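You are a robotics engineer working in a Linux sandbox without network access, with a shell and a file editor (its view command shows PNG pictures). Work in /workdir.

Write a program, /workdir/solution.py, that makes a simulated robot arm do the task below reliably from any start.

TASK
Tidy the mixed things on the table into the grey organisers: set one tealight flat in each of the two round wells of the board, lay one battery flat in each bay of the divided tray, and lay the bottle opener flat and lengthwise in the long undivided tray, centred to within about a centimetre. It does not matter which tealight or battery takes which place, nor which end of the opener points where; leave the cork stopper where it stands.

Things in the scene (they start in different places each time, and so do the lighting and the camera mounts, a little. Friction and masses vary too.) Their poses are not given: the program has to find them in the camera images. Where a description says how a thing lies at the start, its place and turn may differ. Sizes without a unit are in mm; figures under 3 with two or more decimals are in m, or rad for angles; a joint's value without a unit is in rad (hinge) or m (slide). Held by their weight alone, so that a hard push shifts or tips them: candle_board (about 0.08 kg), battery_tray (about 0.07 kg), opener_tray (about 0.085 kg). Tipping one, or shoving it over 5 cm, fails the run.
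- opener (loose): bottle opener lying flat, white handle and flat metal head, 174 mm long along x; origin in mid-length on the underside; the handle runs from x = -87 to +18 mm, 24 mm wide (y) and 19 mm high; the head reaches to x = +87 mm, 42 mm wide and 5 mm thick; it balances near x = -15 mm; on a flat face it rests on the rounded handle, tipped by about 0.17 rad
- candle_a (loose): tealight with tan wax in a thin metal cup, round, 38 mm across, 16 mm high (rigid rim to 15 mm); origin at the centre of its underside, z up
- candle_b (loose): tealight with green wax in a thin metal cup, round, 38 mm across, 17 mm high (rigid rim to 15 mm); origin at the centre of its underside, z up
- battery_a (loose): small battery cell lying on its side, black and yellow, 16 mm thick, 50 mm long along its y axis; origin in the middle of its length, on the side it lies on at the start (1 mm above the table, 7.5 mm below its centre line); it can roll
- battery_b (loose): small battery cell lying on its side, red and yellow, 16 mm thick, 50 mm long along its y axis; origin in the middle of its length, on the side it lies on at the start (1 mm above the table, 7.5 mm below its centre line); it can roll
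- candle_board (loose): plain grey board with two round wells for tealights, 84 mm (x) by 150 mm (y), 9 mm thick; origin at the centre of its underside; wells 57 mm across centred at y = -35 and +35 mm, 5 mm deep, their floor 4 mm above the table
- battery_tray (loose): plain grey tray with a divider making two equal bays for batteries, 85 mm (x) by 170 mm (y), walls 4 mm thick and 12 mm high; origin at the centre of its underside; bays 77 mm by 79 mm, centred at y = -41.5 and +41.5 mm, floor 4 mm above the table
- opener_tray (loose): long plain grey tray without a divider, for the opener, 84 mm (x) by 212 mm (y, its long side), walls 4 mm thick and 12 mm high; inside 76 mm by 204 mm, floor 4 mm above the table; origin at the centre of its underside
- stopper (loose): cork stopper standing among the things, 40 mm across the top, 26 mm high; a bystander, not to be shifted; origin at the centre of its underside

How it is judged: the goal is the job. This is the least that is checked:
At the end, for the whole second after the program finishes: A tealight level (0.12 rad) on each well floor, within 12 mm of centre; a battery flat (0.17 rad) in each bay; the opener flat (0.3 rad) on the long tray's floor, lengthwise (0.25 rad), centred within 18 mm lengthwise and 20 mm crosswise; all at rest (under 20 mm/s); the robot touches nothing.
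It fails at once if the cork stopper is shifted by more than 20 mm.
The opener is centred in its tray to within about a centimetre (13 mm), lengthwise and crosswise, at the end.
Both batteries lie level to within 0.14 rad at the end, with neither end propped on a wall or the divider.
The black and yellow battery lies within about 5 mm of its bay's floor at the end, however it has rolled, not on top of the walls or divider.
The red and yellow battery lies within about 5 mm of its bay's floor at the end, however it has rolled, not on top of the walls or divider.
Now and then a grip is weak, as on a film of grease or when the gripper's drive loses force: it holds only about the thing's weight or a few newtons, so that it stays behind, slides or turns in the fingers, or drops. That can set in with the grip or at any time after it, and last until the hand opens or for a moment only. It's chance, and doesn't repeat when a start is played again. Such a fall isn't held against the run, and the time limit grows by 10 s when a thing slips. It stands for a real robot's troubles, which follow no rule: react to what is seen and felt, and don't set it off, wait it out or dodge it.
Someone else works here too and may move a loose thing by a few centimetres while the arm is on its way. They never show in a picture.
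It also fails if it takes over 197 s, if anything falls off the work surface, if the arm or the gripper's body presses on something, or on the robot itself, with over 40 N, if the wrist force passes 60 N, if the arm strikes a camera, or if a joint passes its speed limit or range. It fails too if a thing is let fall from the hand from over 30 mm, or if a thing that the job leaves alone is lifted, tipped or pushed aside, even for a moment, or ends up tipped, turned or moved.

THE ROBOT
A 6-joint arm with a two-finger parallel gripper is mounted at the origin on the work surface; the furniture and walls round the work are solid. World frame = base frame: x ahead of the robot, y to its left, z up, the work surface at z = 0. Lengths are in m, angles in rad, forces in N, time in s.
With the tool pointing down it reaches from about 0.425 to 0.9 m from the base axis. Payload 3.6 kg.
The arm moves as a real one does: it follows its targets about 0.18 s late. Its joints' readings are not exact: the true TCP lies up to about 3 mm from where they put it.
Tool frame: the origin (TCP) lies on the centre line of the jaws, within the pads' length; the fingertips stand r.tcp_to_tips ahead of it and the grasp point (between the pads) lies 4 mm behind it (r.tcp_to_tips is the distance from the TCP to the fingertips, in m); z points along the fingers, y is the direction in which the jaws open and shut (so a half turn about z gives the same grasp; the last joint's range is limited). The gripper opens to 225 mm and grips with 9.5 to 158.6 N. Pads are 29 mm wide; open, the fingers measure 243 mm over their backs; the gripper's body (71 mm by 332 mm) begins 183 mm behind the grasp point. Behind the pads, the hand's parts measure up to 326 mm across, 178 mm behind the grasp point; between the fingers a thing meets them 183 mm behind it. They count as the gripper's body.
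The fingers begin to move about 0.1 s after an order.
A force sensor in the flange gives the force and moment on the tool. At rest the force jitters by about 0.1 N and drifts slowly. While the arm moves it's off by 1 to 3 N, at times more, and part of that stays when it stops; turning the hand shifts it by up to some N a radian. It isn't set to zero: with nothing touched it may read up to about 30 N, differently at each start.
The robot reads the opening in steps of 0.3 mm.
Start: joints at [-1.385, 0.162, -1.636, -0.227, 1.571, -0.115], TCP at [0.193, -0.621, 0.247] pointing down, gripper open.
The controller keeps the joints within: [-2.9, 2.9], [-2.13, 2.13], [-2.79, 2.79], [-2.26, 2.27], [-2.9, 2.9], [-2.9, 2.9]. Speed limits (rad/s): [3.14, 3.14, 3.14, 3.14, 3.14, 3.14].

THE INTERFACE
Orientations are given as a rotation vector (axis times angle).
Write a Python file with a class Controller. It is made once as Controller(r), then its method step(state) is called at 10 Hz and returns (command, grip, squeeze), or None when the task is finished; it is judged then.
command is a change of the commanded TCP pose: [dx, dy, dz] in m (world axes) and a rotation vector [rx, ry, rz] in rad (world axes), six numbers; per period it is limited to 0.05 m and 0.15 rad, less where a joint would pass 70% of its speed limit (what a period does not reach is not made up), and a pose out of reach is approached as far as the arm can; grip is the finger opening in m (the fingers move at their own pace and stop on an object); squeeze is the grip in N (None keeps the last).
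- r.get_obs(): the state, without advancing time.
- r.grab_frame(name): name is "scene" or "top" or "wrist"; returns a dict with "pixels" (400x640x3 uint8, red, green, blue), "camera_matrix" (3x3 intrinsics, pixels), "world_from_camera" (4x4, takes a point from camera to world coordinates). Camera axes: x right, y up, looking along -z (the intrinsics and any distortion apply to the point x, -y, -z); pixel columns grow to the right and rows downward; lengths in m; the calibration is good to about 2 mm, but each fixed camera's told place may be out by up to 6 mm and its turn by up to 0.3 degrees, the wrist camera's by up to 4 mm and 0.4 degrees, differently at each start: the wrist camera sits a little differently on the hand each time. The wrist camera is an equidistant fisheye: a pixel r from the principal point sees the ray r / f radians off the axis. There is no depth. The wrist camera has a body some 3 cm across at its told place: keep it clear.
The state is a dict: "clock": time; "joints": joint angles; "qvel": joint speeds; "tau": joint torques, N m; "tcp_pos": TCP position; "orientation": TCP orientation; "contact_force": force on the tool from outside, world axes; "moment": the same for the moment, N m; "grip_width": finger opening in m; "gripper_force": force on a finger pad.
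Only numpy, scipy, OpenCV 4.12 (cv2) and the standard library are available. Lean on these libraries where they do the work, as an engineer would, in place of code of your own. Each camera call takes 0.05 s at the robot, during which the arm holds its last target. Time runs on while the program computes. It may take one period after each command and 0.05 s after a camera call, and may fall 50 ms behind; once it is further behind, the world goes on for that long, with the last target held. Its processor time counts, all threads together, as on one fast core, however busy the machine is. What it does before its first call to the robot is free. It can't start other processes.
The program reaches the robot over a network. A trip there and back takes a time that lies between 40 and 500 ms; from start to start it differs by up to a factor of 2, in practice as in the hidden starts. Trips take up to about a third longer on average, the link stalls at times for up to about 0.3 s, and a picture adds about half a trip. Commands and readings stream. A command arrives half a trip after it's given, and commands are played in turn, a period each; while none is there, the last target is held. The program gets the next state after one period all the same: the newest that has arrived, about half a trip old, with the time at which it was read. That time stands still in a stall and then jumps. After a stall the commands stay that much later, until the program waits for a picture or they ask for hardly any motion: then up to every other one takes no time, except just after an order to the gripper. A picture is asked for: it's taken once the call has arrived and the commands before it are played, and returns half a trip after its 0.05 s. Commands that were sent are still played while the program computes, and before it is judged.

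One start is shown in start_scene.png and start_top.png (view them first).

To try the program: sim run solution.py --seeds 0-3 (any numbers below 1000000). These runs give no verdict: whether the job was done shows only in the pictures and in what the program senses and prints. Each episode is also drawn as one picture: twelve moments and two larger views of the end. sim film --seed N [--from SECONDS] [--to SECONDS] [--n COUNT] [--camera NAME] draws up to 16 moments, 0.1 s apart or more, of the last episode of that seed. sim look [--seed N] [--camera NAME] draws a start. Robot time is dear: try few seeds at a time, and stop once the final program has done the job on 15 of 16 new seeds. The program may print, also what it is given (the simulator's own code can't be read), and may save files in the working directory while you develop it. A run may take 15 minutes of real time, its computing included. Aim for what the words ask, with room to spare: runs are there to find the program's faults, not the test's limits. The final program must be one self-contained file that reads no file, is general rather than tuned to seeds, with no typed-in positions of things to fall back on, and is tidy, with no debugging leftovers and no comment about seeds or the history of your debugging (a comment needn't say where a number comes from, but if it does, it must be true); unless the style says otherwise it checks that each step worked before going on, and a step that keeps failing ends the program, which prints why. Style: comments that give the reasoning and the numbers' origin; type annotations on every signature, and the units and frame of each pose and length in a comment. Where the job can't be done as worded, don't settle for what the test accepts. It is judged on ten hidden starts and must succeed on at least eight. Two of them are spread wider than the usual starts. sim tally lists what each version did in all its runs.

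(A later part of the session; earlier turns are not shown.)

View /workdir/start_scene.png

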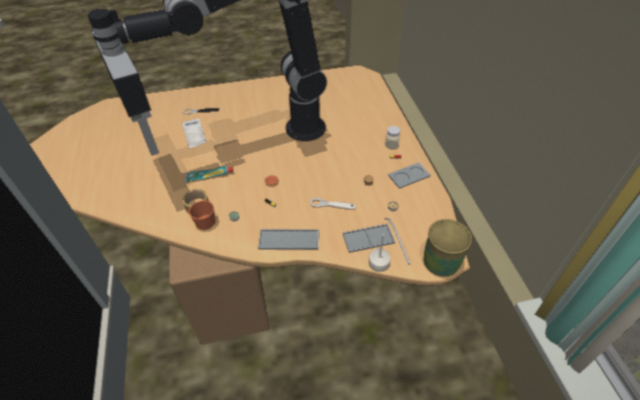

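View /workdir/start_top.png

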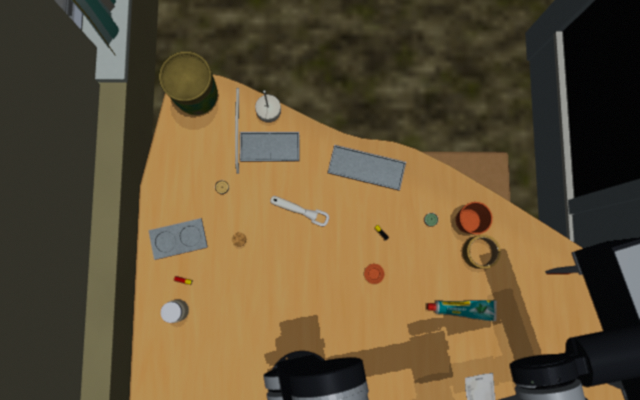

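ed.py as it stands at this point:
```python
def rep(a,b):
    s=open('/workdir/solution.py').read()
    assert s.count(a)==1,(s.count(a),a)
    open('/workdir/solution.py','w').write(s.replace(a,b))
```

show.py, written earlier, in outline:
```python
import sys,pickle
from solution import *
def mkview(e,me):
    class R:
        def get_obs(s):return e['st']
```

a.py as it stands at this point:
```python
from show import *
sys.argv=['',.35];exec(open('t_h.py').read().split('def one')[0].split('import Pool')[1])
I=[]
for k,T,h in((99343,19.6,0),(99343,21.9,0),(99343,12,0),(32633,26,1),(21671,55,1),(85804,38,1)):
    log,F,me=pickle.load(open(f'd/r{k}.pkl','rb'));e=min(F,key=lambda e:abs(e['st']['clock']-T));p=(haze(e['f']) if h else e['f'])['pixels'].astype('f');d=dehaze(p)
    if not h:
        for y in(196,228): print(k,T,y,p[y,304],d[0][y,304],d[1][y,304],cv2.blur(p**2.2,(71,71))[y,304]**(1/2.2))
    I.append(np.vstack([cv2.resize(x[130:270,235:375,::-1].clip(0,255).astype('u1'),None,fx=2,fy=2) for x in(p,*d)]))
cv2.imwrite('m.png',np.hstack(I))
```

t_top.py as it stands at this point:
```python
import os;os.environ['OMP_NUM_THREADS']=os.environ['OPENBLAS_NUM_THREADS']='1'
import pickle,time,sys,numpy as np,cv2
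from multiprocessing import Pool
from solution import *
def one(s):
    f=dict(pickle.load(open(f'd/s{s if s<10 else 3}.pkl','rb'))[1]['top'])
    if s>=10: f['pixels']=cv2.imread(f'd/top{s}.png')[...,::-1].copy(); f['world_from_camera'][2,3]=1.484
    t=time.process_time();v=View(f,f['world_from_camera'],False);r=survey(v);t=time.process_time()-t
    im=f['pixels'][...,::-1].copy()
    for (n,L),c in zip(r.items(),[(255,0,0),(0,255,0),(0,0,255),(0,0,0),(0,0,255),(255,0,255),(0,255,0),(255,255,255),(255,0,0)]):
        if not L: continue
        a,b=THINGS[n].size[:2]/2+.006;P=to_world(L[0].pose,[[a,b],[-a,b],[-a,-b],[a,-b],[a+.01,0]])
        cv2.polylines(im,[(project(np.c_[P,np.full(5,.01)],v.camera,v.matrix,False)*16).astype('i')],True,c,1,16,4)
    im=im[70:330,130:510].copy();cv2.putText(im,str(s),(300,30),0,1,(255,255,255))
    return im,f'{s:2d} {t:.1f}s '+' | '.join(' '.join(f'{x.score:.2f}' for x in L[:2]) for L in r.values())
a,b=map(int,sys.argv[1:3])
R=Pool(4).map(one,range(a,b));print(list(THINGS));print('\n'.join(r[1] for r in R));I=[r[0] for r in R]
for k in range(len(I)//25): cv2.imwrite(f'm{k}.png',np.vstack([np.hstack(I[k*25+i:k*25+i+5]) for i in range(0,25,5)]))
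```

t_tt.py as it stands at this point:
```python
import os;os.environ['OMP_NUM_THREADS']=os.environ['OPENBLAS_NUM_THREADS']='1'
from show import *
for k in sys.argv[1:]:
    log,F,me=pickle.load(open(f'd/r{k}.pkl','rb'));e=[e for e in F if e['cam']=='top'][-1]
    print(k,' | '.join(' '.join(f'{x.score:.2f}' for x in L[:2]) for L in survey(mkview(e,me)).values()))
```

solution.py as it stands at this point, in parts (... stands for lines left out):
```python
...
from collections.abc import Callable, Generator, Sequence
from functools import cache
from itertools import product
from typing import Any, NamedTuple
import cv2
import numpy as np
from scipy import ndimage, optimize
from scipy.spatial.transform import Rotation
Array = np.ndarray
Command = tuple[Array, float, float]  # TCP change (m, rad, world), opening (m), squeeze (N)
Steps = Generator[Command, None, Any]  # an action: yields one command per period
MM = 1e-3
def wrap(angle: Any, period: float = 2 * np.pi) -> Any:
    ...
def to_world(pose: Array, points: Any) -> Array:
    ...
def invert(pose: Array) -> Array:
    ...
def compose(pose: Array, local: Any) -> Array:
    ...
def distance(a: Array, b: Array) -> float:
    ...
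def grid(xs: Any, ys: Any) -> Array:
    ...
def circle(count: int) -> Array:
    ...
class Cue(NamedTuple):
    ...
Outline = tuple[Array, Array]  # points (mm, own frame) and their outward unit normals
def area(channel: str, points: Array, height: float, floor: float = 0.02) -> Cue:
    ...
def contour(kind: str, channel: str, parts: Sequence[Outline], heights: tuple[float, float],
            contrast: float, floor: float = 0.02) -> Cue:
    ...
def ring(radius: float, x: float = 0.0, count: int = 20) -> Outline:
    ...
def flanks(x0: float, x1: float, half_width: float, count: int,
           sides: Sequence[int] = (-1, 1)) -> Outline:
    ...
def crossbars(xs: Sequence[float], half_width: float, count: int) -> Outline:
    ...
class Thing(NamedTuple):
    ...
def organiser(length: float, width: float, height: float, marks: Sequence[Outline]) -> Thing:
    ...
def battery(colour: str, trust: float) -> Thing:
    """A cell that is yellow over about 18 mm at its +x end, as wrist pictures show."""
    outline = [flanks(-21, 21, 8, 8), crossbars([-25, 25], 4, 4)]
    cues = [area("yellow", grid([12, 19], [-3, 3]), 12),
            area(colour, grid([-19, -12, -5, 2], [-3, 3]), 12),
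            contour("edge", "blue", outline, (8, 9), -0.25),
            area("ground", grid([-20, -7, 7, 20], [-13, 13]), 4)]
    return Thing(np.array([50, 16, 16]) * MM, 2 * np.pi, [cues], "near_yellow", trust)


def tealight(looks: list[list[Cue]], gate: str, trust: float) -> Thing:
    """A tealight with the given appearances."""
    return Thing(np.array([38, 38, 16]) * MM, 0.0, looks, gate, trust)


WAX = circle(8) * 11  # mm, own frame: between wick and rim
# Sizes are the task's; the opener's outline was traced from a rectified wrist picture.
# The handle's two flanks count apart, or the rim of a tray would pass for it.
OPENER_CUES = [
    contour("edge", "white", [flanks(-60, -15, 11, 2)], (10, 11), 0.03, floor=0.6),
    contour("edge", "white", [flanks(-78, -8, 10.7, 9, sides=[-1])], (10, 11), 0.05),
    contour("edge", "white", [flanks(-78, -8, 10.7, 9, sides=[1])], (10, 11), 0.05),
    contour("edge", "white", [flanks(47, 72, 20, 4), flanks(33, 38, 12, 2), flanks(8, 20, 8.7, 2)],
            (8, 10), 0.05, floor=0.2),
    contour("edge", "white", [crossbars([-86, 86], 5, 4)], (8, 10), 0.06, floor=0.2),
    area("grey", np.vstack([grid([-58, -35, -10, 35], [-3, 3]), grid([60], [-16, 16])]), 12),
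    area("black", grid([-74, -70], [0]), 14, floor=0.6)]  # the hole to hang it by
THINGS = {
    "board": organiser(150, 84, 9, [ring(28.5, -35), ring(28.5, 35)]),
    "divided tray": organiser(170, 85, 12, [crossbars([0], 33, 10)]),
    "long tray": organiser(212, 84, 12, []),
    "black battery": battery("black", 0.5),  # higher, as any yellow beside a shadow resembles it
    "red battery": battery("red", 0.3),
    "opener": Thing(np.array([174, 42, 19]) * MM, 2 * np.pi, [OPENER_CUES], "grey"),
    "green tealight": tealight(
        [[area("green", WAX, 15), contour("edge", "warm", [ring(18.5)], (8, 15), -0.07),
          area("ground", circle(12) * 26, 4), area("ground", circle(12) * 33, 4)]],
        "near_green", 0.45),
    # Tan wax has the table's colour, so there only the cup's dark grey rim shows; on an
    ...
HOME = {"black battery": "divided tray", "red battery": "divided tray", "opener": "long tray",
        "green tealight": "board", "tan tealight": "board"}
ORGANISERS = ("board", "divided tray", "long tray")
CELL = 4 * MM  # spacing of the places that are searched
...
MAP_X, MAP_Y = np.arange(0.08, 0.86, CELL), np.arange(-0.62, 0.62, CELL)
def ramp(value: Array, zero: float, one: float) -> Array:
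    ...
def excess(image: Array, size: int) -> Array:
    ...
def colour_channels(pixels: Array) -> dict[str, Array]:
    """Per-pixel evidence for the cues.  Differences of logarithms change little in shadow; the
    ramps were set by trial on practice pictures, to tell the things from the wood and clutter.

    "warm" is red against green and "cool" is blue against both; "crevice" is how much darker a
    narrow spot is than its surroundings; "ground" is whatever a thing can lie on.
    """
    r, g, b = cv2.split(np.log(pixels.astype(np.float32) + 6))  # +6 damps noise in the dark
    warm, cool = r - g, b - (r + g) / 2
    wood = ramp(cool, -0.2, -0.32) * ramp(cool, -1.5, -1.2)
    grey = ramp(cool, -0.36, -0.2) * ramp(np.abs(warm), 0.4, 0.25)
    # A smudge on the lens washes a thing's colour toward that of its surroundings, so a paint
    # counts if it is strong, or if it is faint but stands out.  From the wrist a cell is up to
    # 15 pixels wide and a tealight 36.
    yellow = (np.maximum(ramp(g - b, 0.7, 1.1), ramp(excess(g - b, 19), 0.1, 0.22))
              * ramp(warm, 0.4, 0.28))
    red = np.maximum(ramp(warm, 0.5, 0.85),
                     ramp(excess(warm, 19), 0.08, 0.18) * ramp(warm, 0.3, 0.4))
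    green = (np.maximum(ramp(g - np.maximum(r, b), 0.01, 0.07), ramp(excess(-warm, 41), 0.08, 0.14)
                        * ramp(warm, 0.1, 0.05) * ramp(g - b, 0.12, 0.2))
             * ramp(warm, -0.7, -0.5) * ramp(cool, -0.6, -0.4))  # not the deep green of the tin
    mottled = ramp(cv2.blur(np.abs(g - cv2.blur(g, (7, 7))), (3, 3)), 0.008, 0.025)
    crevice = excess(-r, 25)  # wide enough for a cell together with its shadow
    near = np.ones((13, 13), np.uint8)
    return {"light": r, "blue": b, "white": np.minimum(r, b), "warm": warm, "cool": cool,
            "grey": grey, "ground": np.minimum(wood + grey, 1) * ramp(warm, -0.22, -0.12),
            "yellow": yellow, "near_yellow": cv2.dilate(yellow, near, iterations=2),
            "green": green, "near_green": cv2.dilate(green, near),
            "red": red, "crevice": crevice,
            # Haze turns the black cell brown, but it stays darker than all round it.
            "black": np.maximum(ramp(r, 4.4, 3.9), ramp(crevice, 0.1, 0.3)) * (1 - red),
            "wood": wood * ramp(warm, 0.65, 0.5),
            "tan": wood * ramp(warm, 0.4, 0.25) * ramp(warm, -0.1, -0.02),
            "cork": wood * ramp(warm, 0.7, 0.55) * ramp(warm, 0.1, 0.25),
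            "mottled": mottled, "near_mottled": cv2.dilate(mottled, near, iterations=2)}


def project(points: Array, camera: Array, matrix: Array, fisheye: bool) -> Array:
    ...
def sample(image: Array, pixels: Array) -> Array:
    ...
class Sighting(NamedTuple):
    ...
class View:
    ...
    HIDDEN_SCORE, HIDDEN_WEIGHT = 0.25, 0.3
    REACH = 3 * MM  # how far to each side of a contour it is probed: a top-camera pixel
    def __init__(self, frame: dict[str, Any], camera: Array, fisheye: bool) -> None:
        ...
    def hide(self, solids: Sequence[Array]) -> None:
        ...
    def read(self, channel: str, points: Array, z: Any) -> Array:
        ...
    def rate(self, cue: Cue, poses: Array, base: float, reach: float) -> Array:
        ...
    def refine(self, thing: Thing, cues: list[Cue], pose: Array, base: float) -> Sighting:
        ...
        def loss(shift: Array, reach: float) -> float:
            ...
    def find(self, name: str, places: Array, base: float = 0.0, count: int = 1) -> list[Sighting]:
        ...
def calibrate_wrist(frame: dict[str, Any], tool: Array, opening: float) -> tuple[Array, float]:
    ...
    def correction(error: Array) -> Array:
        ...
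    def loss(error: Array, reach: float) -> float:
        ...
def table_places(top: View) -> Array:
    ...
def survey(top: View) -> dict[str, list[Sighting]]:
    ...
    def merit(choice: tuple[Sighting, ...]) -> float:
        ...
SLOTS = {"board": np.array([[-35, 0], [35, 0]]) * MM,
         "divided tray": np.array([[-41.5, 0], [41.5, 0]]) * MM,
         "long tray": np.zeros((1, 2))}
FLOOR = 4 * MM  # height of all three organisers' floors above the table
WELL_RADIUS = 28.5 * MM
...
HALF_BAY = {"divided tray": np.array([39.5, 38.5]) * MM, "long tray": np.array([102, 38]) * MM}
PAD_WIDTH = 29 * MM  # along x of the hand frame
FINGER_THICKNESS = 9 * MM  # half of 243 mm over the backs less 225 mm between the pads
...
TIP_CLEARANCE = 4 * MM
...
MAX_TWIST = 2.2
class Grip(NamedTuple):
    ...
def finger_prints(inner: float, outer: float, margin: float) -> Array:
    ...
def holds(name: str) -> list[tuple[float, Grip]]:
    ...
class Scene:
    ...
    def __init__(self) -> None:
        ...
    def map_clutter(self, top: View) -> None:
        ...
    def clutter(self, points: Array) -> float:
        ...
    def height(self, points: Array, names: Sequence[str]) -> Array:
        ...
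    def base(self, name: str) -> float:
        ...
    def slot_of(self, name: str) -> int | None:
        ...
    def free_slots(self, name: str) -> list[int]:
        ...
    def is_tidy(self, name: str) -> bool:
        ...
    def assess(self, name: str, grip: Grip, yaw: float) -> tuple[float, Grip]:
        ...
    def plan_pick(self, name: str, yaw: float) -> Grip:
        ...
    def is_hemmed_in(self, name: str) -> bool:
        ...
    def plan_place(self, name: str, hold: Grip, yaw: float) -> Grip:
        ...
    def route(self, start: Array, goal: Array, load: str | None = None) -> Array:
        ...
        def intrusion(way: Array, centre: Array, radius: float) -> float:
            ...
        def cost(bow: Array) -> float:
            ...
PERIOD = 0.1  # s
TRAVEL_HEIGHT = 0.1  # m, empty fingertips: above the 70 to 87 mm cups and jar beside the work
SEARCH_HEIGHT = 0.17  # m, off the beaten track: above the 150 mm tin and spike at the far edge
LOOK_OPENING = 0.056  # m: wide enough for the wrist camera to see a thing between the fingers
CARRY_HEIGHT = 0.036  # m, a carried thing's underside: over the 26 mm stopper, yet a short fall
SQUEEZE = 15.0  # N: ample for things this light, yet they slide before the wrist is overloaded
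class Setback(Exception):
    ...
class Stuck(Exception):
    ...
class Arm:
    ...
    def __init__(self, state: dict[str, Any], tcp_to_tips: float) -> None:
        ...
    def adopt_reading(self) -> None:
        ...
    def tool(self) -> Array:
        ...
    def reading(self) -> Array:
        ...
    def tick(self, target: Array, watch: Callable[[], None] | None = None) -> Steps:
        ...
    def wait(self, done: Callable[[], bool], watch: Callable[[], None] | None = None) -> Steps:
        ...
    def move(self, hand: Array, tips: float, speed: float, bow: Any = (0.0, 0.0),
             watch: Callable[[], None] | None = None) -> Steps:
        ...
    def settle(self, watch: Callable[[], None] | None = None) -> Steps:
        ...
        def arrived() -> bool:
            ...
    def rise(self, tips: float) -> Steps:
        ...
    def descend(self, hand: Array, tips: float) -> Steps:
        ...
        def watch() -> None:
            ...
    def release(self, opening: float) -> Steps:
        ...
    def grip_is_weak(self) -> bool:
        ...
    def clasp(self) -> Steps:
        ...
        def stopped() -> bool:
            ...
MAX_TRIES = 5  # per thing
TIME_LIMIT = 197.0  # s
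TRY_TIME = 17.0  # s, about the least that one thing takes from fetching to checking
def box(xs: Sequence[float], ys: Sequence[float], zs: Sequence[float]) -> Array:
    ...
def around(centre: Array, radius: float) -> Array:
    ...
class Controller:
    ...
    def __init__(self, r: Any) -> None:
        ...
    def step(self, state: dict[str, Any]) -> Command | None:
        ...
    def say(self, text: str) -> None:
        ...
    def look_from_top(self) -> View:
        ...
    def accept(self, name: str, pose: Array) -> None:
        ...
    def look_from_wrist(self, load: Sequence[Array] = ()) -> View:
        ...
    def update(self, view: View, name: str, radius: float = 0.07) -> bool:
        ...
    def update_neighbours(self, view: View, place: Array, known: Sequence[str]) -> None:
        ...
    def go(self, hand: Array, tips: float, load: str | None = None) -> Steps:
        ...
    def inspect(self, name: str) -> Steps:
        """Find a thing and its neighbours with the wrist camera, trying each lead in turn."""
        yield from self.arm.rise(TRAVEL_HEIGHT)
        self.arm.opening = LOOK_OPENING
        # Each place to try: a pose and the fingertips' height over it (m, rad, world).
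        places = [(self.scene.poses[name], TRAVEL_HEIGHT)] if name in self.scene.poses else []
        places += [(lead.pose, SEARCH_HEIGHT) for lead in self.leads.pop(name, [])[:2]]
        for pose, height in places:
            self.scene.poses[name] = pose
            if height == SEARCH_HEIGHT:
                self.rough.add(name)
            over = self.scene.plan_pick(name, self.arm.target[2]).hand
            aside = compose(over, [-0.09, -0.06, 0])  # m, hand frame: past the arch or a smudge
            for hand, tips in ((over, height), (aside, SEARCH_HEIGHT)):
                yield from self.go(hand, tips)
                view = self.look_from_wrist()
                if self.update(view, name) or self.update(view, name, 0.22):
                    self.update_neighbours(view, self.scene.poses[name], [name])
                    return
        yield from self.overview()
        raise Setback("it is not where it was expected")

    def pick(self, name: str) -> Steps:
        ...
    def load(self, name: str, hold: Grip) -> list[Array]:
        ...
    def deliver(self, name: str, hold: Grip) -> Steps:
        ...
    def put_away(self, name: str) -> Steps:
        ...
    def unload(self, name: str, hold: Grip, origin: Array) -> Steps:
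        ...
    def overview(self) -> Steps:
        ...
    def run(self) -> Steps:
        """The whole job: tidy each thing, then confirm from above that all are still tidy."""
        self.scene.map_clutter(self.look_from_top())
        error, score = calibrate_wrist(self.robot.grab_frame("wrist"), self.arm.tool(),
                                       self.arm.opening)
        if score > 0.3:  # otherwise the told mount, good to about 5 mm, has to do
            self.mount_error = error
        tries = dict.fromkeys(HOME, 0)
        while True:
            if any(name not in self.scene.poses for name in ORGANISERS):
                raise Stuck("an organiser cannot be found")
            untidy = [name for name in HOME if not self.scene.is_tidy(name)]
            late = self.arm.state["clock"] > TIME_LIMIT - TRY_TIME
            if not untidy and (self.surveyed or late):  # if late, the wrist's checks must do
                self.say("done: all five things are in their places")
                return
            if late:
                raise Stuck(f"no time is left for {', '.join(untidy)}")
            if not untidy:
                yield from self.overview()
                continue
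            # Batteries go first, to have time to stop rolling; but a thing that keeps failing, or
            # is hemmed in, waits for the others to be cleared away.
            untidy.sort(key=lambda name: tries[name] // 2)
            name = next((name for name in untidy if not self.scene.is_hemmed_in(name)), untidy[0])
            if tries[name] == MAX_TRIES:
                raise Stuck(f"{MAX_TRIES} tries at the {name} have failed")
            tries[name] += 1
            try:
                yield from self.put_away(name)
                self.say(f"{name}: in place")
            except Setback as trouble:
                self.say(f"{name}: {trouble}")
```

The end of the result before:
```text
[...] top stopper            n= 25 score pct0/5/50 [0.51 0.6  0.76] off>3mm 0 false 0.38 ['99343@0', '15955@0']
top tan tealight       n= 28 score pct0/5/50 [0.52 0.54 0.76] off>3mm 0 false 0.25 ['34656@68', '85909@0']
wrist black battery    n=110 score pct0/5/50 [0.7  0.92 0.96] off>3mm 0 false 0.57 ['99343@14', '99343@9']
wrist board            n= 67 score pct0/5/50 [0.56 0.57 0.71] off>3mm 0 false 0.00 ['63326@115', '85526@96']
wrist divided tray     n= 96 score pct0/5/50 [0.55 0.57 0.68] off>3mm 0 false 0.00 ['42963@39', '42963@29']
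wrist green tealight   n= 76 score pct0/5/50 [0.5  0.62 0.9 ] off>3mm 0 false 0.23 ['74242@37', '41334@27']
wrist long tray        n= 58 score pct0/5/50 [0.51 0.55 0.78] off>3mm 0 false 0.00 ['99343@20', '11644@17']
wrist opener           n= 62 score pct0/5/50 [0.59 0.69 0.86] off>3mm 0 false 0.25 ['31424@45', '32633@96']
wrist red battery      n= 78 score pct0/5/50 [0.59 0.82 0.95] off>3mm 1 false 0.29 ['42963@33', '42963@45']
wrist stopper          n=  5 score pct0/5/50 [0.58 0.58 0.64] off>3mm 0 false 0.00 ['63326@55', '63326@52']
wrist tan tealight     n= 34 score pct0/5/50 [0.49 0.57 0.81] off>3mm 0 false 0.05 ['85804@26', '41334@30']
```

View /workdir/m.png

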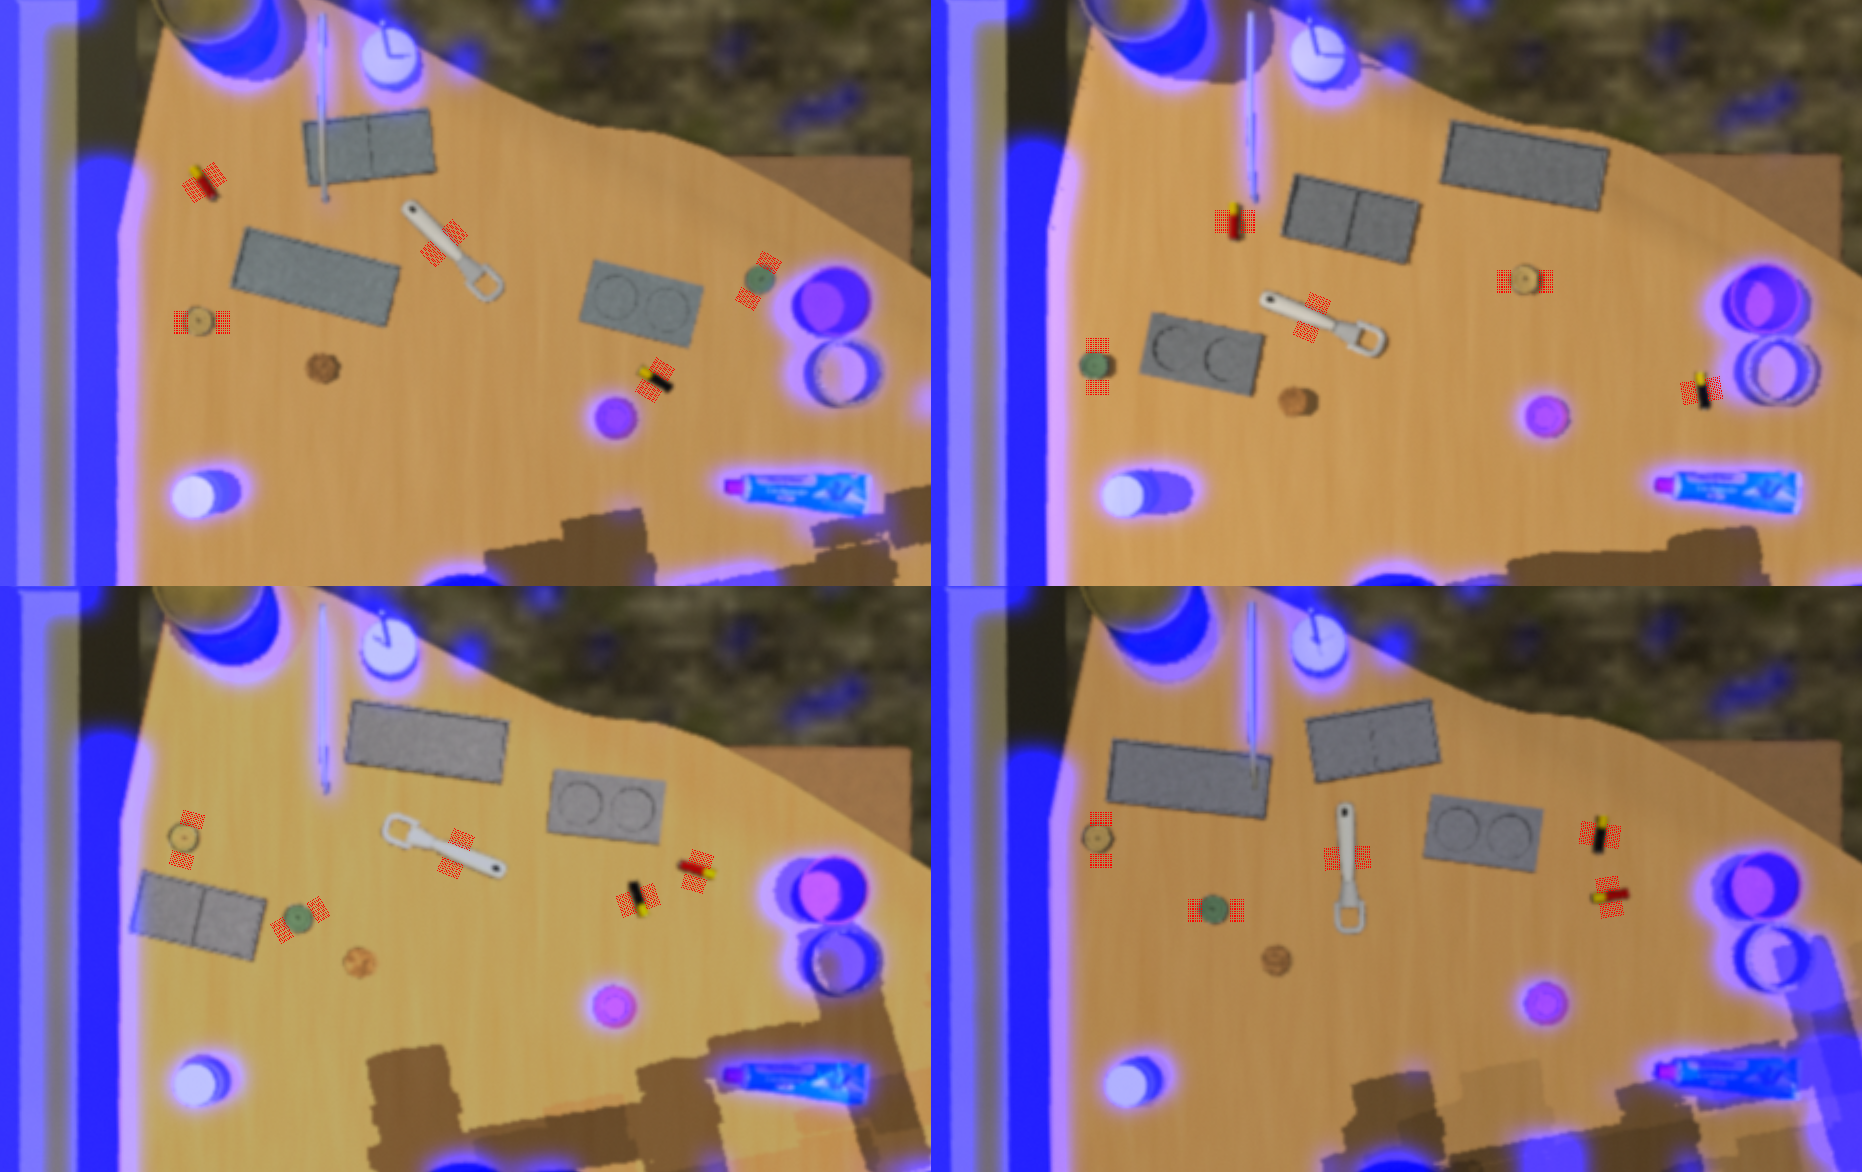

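```bash
cd /workdir; python3 - <<'E'
from ed import rep
rep('    crevice = excess(-r, 25)  # wide','    dark = excess(-r, 25)  # wide')
rep('"crevice": crevice','"crevice": excess(-r, 15)');rep("ramp(crevice, 0.1","ramp(dark, 0.1")
rep("b), 0.01, 0.07)","b), 0.01, 0.05)")
E
cat > a.py <<'E'
import os;os.environ['OMP_NUM_THREADS']=os.environ['OPENBLAS_NUM_THREADS']='1'
from show import *
import glob
from multiprocessing import Pool
cv2.setNumThreads(1)
def one(fn):
    log,F,me=pickle.load(open(fn,'rb'));out=[]
    for e in F[:1]+F[2:12]:
        v=mkview(e,me)
        for n,c,base,L in e['fits']:
            if 'batt' not in n or not L or L[0][1]<.5: continue
            for x in v.find(n,around(c,.1) if v.fisheye else table_places(v),base,3):
                if distance(x.pose,L[0][0])>.015:
                    im=e['f']['pixels'][...,::-1].copy();uv=project(np.c_[to_world(x.pose,[[0,0],[.016,0],[-.016,0]]),[.01]*3],v.camera,v.matrix,v.fisheye)
                    im=cv2.resize(cv2.getRectSubPix(im,(60,60),tuple(uv[0])),None,fx=3,fy=3)
                    for q,col in zip(uv[1:],((255,0,0),(255,0,255))):cv2.circle(im,tuple(((q-uv[0])*3+90).astype(int)),2,col,-1)
                    out.append((e['cam']+n,x.score,cv2.putText(im,f'{n[:5]} {x.score:.2f}',(3,15),0,.5,(255,255,255))))
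    return out
R=sum(Pool(4).map(one,glob.glob('d/r*.pkl')),[]);rows=[]
for k in sorted({r[0] for r in R}):
    L=sorted([r for r in R if r[0]==k],key=lambda r:-r[1])[:9];print(k,np.array([r[1] for r in L]));rows.append(np.hstack([r[2] for r in L]+[L[0][2]*0]*(9-len(L))))
cv2.imwrite('m.png',np.vstack(rows))
E
python3 a.py
```

View /workdir/m.png

```text
topblack battery [0.72 0.66 0.65 0.65 0.65 0.64 0.63 0.62 0.61]
topred battery [0.48 0.32 0.32 0.3 ]
wristblack battery [0.57 0.45 0.43 0.41 0.4  0.39 0.38 0.37 0.37]
wristred battery [0.33 0.29]
```

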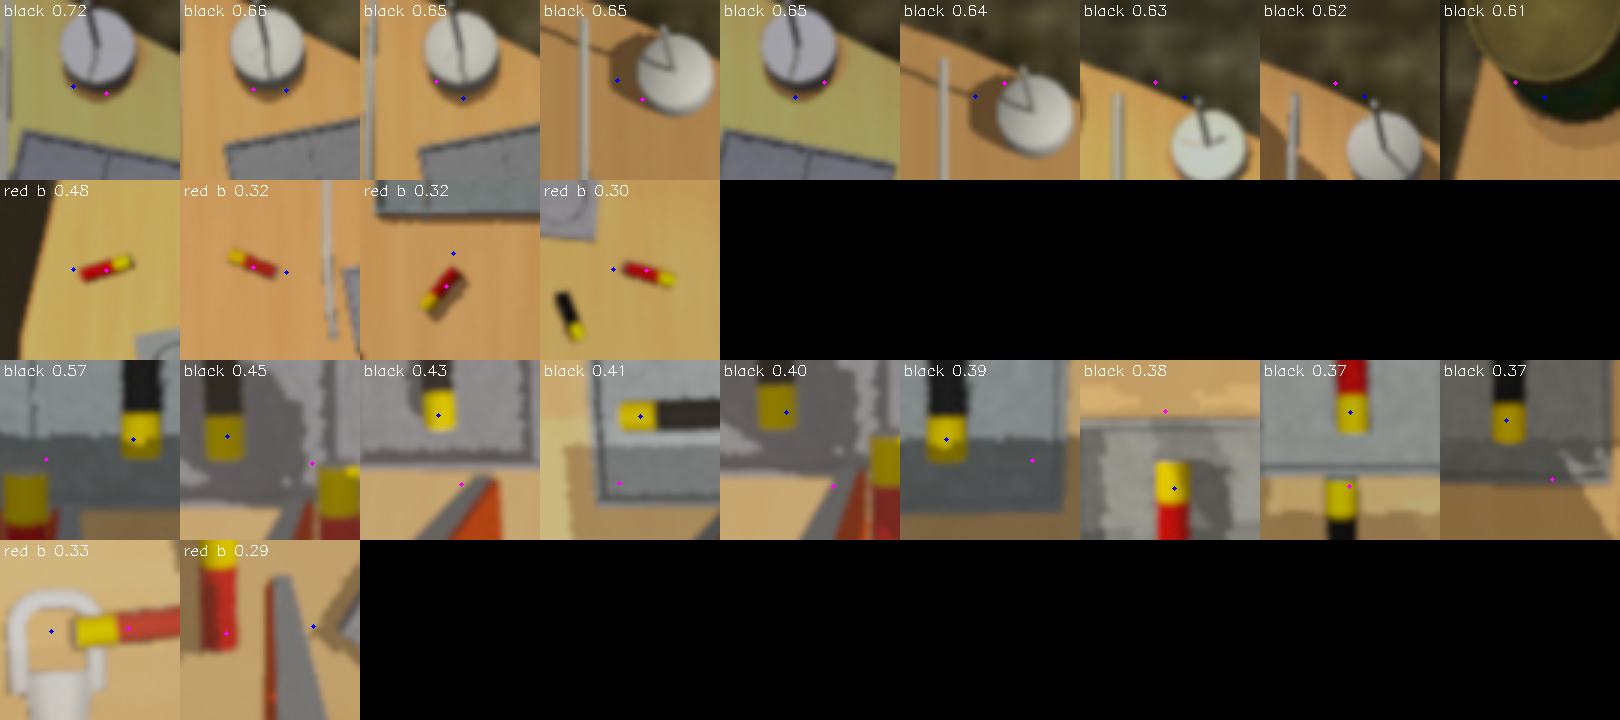

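```bash
cd /workdir; python3 - <<'E'
from ed import rep
rep('''            area("ground", grid([-20''','''            # Unlike a patch of shadow, the cap stands out from both the body and the ground.
            contour("edge", "bright", [crossbars([7], 4, 4)], (15, 15), -0.06, floor=0.3),
            contour("edge", "cool", [flanks(11, 22, 8, 4)], (8, 9), -0.1, floor=0.2),
            area("ground", grid([-20''')
rep('''    return {"light": r, "blue": b, "white": np.minimum(r, b), "warm": warm, "cool": cool,
''','''    return {"light": r, "bright": g, "blue": b, "white": np.minimum(r, b),
            "warm": warm, "cool": cool,
''')
rep('battery("black", 0.5)','battery("black", 0.4)')
E
python3 a.py;python3 show.py -r 99343@3-24 | cut -c1-90; python3 t_h.py .35 | grep -e batt -e green; python3 t_h.py 0 | grep -e batt -e green; python3 t_r.py | grep '^[a-z]* batt'; python3 t_top.py 0 50 > o.txt; for c in 4 5 7 8; do cut -d'|' -f$c o.txt| sort | head -3 | xargs;  cut -d'|' -f$c o.txt|tail -50| sort -k2 | tail -2 |xargs; done; sed -n 2,4p o.txt
```

```text
topblack battery [0.48 0.46 0.44 0.44 0.43 0.43 0.43 0.43 0.42]
wristblack battery [0.51 0.42 0.37 0.35 0.33 0.33 0.33 0.31 0.31]
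8.8 black battery 0.66 648.9,167.7,2.60 [1.   1.   0.7  0.98 0.95 1.  ]; long tray 0.17 54
12.0 black battery 0.71 649.4,167.6,2.60 [1.   1.   0.75 0.98 0.96 1.  ]; 
13.9 black battery 0.66 649.3,167.7,2.60 [1.   1.   0.69 0.99 0.96 1.  ]; long tray 0.16 5
16.2 black battery 0.64 649.1,167.5,2.62 [1.   1.   0.73 0.98 0.96 0.93]; 
19.6 red battery 0.69 444.5,257.4,1.83 [1.   1.   0.73 0.99 0.95 1.  ]; long tray 0.51 554
21.9 red battery 0.63 444.7,257.6,1.86 [1.   0.93 0.76 0.99 0.97 0.93]; 
top black battery      n= 29 score pct0/5/50 [0.63 0.69 0.84] off>3mm 0 false 0.48 ['54452@0', '85804@0']
top green tealight     n= 29 score pct0/5/50 [0.63 0.74 0.9 ] off>3mm 0 false 0.56 ['41334@0', '41334@110']
top red battery        n= 28 score pct0/5/50 [0.51 0.64 0.82] off>3mm 0 false 0.00 ['85804@0', '94706@0']
wrist black battery    n=108 score pct0/5/50 [0.53 0.67 0.78] off>3mm 0 false 0.19 ['34656@38', '85804@38']
wrist green tealight   n= 75 score pct0/5/50 [0.22 0.4  0.79] off>3mm 0 false 0.06 ['61539@121', '74242@121']
wrist red battery      n= 78 score pct0/5/50 [0.13 0.6  0.74] off>3mm 0 false 0.00 ['42963@33', '42963@29']
top black battery      n= 31 score pct0/5/50 [0.93 0.95 0.97] off>3mm 0 false 0.58 ['85804@100', '54452@0']
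top green tealight     n= 31 score pct0/5/50 [0.79 0.91 0.98] off>3mm 0 false 0.48 ['41334@0', '41334@110']
top red battery        n= 30 score pct0/5/50 [0.92 0.95 0.97] off>3mm 0 false 0.00 ['85804@100', '11644@0']
wrist black battery    n=110 score pct0/5/50 [0.66 0.92 0.96] off>3mm 0 false 0.51 ['99343@14', '99343@9']
wrist green tealight   n= 76 score pct0/5/50 [0.5  0.63 0.9 ] off>3mm 0 false 0.23 ['74242@37', '41334@27']
wrist red battery      n= 78 score pct0/5/50 [0.18 0.8  0.95] off>3mm 3 false 0.00 ['42963@33', '42963@29']
black battery 66 [0.12 0.38 1.  ] [0.   0.02 0.04] [0.   0.01 0.02] 32633@10.7
red battery 69 [ 0.14  1.01 17.51] [0.01 0.03 1.28] [0.   0.01 0.11] 42963@32.6
0.90 0.36 0.93 0.43 0.94 0.22
0.98 0.45 0.97 0.46
0.83 0.93 0.94
0.98 0.98
0.79 0.30 0.92 0.30 0.97 0.32
0.98 0.43 0.97 0.59
0.35 0.12 0.39 0.06 0.40 0.08
0.81 0.19 0.69 0.25
 0 3.2s 0.82 | 0.81 | 0.93 | 0.97 0.40 | 0.96 | 0.98 | 0.98 0.28 | 0.74 0.17 | 0.79 0.22
 1 3.2s 0.79 | 0.86 | 0.93 | 0.97 0.29 | 0.97 | 0.98 | 0.99 0.31 | 0.69 0.10 | 0.76
 2 3.3s 0.81 | 0.89 | 0.92 | 0.97 0.43 | 0.97 | 0.98 | 0.98 0.31 | 0.65 0.14 | 0.64 0.31
```

```bash
cd /workdir; python3 - <<'E'
from ed import rep
def between(a,b):
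    s=open('solution.py').read();i=s.index(a);return s[i:s.index(b,i)]
rep("-0.06, floor=0.3)","-0.06, floor=0.7)")
rep(between("        # Each place to try","            aside = compose"),'''        leads = [lead.pose for lead in self.leads.pop(name, [])[:2]]
        if name in self.scene.poses:
            leads.insert(0, self.scene.poses[name])
        for pose in leads:
            self.scene.poses[name] = pose
            over = self.scene.plan_pick(name, self.arm.target[2]).hand
            # A sighting within 30 mm of the clutter's edge may be part of it: keep well above.
            crowded = self.scene.clutter(around(pose, 0.03)) > 0.4
            height = SEARCH_HEIGHT if crowded else TRAVEL_HEIGHT
''')
rep('''                    return
        yield from self.overview()''','''                    return
            self.rough.add(name)  # the further leads are the top camera's
        yield from self.overview()''')
rep("0.03)) > 0.4","0.03)) > 0.45");rep("A sighting within 30 mm of the clutter's edge","A sighting some 30 mm or less from clutter")
E
awk 'length>100{print FNR}' solution.py; python3 t_h.py 0 | grep -e batt; python3 t_r.py | grep '^[a-z]* batt'; md5sum solution.py; sim run solution.py --seeds 301,400,401,402,403,404 | grep -v -e ': in place' -e printed -e drawn
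```

```text
top black battery      n= 31 score pct0/5/50 [0.93 0.95 0.97] off>3mm 0 false 0.59 ['85804@100', '54452@0']
top red battery        n= 30 score pct0/5/50 [0.92 0.95 0.97] off>3mm 0 false 0.00 ['85804@100', '85804@0']
wrist black battery    n=110 score pct0/5/50 [0.66 0.92 0.96] off>3mm 0 false 0.52 ['99343@14', '99343@9']
wrist red battery      n= 78 score pct0/5/50 [0.41 0.81 0.95] off>3mm 1 false 0.00 ['42963@33', '42963@29']
black battery 66 [0.12 0.44 0.84] [0.01 0.02 0.04] [0.   0.01 0.02] 32633@10.7
red battery 69 [0.13 0.84 2.71] [0.   0.03 0.06] [0.   0.02 0.05] 61539@45.5
f3b2f98e60d1e8b8509d54c68be2471a  solution.py
seed 301: ran (136.28 s, 12.82 s of it while the program computed)
  peaks (forces smoothed over 0.04 s; joint_speed as a share of its limit): {'wrist_N': 3.43, 'joint_speed': 0.36}; upsets: ['candle_a was moved 23 mm at 7.0 s']
     16.4 s  black battery: it slipped in the fingers
     20.1 s  black battery: it is not in its place yet
     27.6 s  black battery: it slipped in the fingers
     31.3 s  black battery: it is not in its place yet
     75.5 s  green tealight: it is not to be seen under the hand
    131.1 s  done: all five things are in their places
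seed 400: ran (116.48 s, 9.42 s of it while the program computed)
  peaks (forces smoothed over 0.04 s; joint_speed as a share of its limit): {'wrist_N': 4.68, 'joint_speed': 0.31}
     14.1 s  black battery: it slipped in the fingers
     17.6 s  black battery: it is not in its place yet
    110.8 s  done: all five things are in their places
seed 401: ran (109.52 s, 8.73 s of it while the program computed)
  peaks (forces smoothed over 0.04 s; joint_speed as a share of its limit): {'wrist_N': 5.33, 'joint_speed': 0.44}; upsets: ['candle_a was moved 19 mm at 47.2 s']
    104.5 s  done: all five things are in their places
seed 402: ran (123.76 s, 9.83 s of it while the program computed)
  peaks (forces smoothed over 0.04 s; joint_speed as a share of its limit): {'wrist_N': 5.13, 'joint_speed': 0.46}; upsets: ['candle_a was moved 20 mm at 62.6 s']
    119.0 s  done: all five things are in their places
seed 403: ran (111.28 s, 10.53 s of it while the program computed)
  peaks (forces smoothed over 0.04 s; joint_speed as a share of its limit): {'wrist_N': 3.79, 'joint_speed': 0.45}; upsets: ['candle_a was moved 28 mm at 47.7 s']
    105.6 s  done: all five things are in their places
seed 404: ran (104.6 s, 10.11 s of it while the program computed)
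  peaks (forces smoothed over 0.04 s; joint_speed as a share of its limit): {'wrist_N': 3.46, 'joint_speed': 0.49}; upsets: ['candle_a was moved 27 mm at 78.4 s']
     99.5 s  done: all five things are in their places
6 run
```

```bash
cd /workdir && md5sum solution.py && sim run solution.py --seeds 405-410 | grep -v -e ': in place' -e printed -e drawn
```

```text
f3b2f98e60d1e8b8509d54c68be2471a  solution.py
seed 405: ran (119.56 s, 10.3 s of it while the program computed)
  peaks (forces smoothed over 0.04 s; joint_speed as a share of its limit): {'wrist_N': 6.36, 'joint_speed': 0.38}
     55.4 s  opener: it slipped in the fingers
     59.0 s  opener: it is not in its place yet
     95.2 s  green tealight: it is not to be seen after letting go
    115.4 s  done: all five things are in their places
seed 406: ran (113.79 s, 11.04 s of it while the program computed)
  peaks (forces smoothed over 0.04 s; joint_speed as a share of its limit): {'wrist_N': 5.99, 'joint_speed': 0.46}
    108.1 s  done: all five things are in their places
seed 407: ran (119.57 s, 10.98 s of it while the program computed)
  peaks (forces smoothed over 0.04 s; joint_speed as a share of its limit): {'wrist_N': 3.36, 'joint_speed': 0.23}
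     35.9 s  red battery: it slipped in the fingers
     40.0 s  red battery: it is not in its place yet
    114.4 s  done: all five things are in their places
seed 408: ran (108.44 s, 12.29 s of it while the program computed)
  peaks (forces smoothed over 0.04 s; joint_speed as a share of its limit): {'wrist_N': 3.49, 'joint_speed': 0.47}; upsets: ['candle_a was moved 26 mm at 19.0 s']
    102.4 s  done: all five things are in their places
seed 409: ran (114.21 s, 9.3 s of it while the program computed)
  peaks (forces smoothed over 0.04 s; joint_speed as a share of its limit): {'wrist_N': 3.62, 'joint_speed': 0.3}
    108.5 s  done: all five things are in their places
seed 410: ran (108.32 s, 8.97 s of it while the program computed)
  peaks (forces smoothed over 0.04 s; joint_speed as a share of its limit): {'wrist_N': 4.98, 'joint_speed': 0.46}
    103.6 s  done: all five things are in their places
6 run
```

```bash
cd /workdir && ls -t pics | head -20
```

```text
film_75_410.png
film_75_409.png
film_75_408.png
film_75_407.png
film_75_406.png
film_75_405.png
film_69_404.png
film_69_403.png
film_69_402.png
film_69_401.png
film_69_400.png
film_69_301.png
film_63_302.png
film_63_301.png
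film_63_204.png
part_3_302.png
film_60_304.png
film_60_303.png
film_60_302.png
film_60_301.png
```

View /workdir/pics/film_75_405.png

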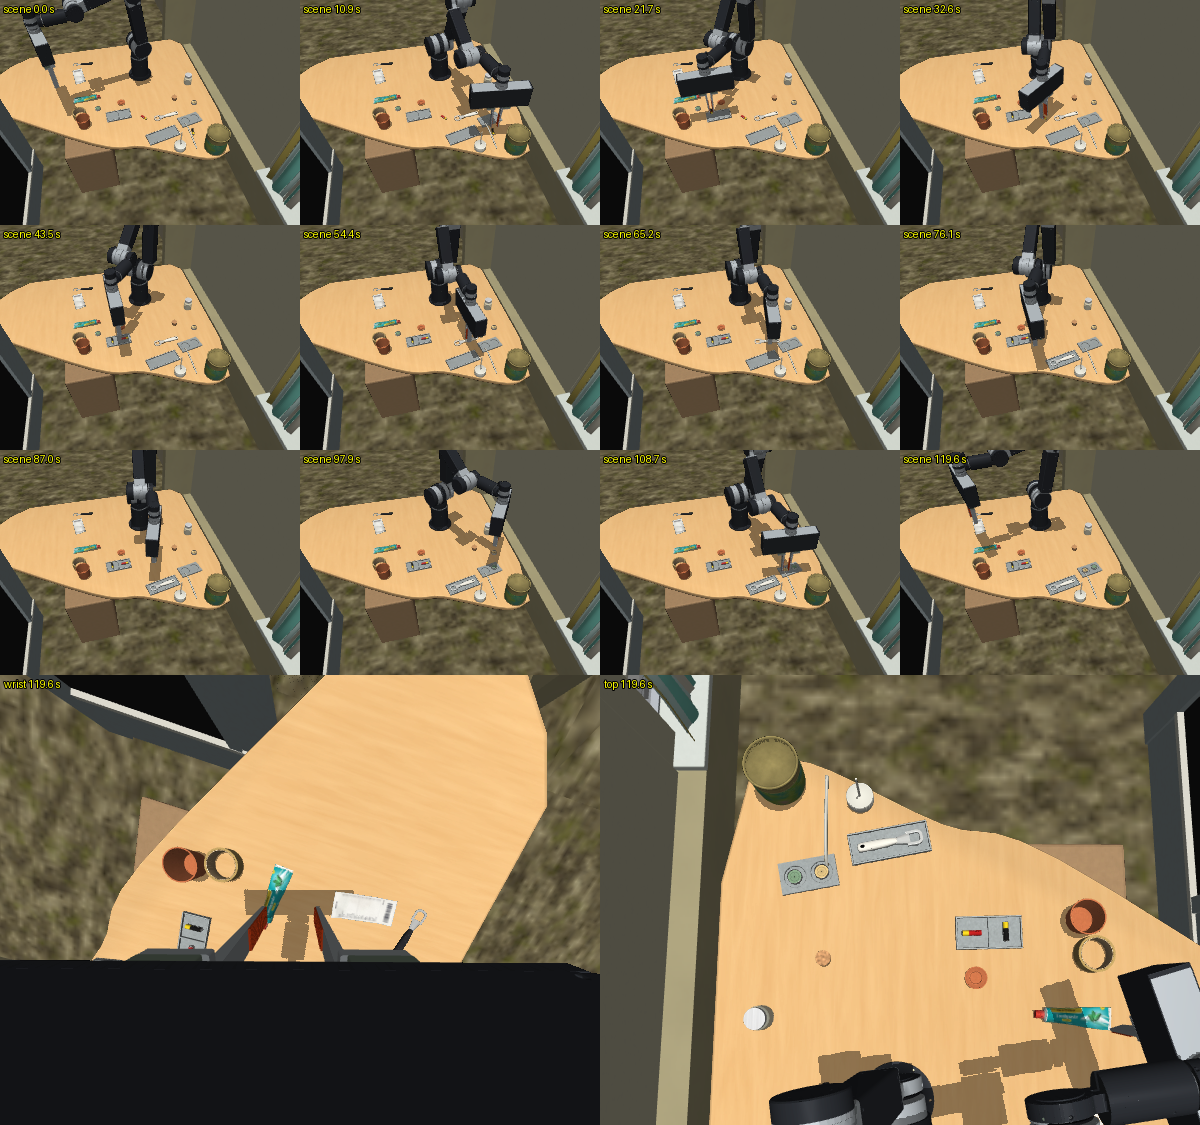

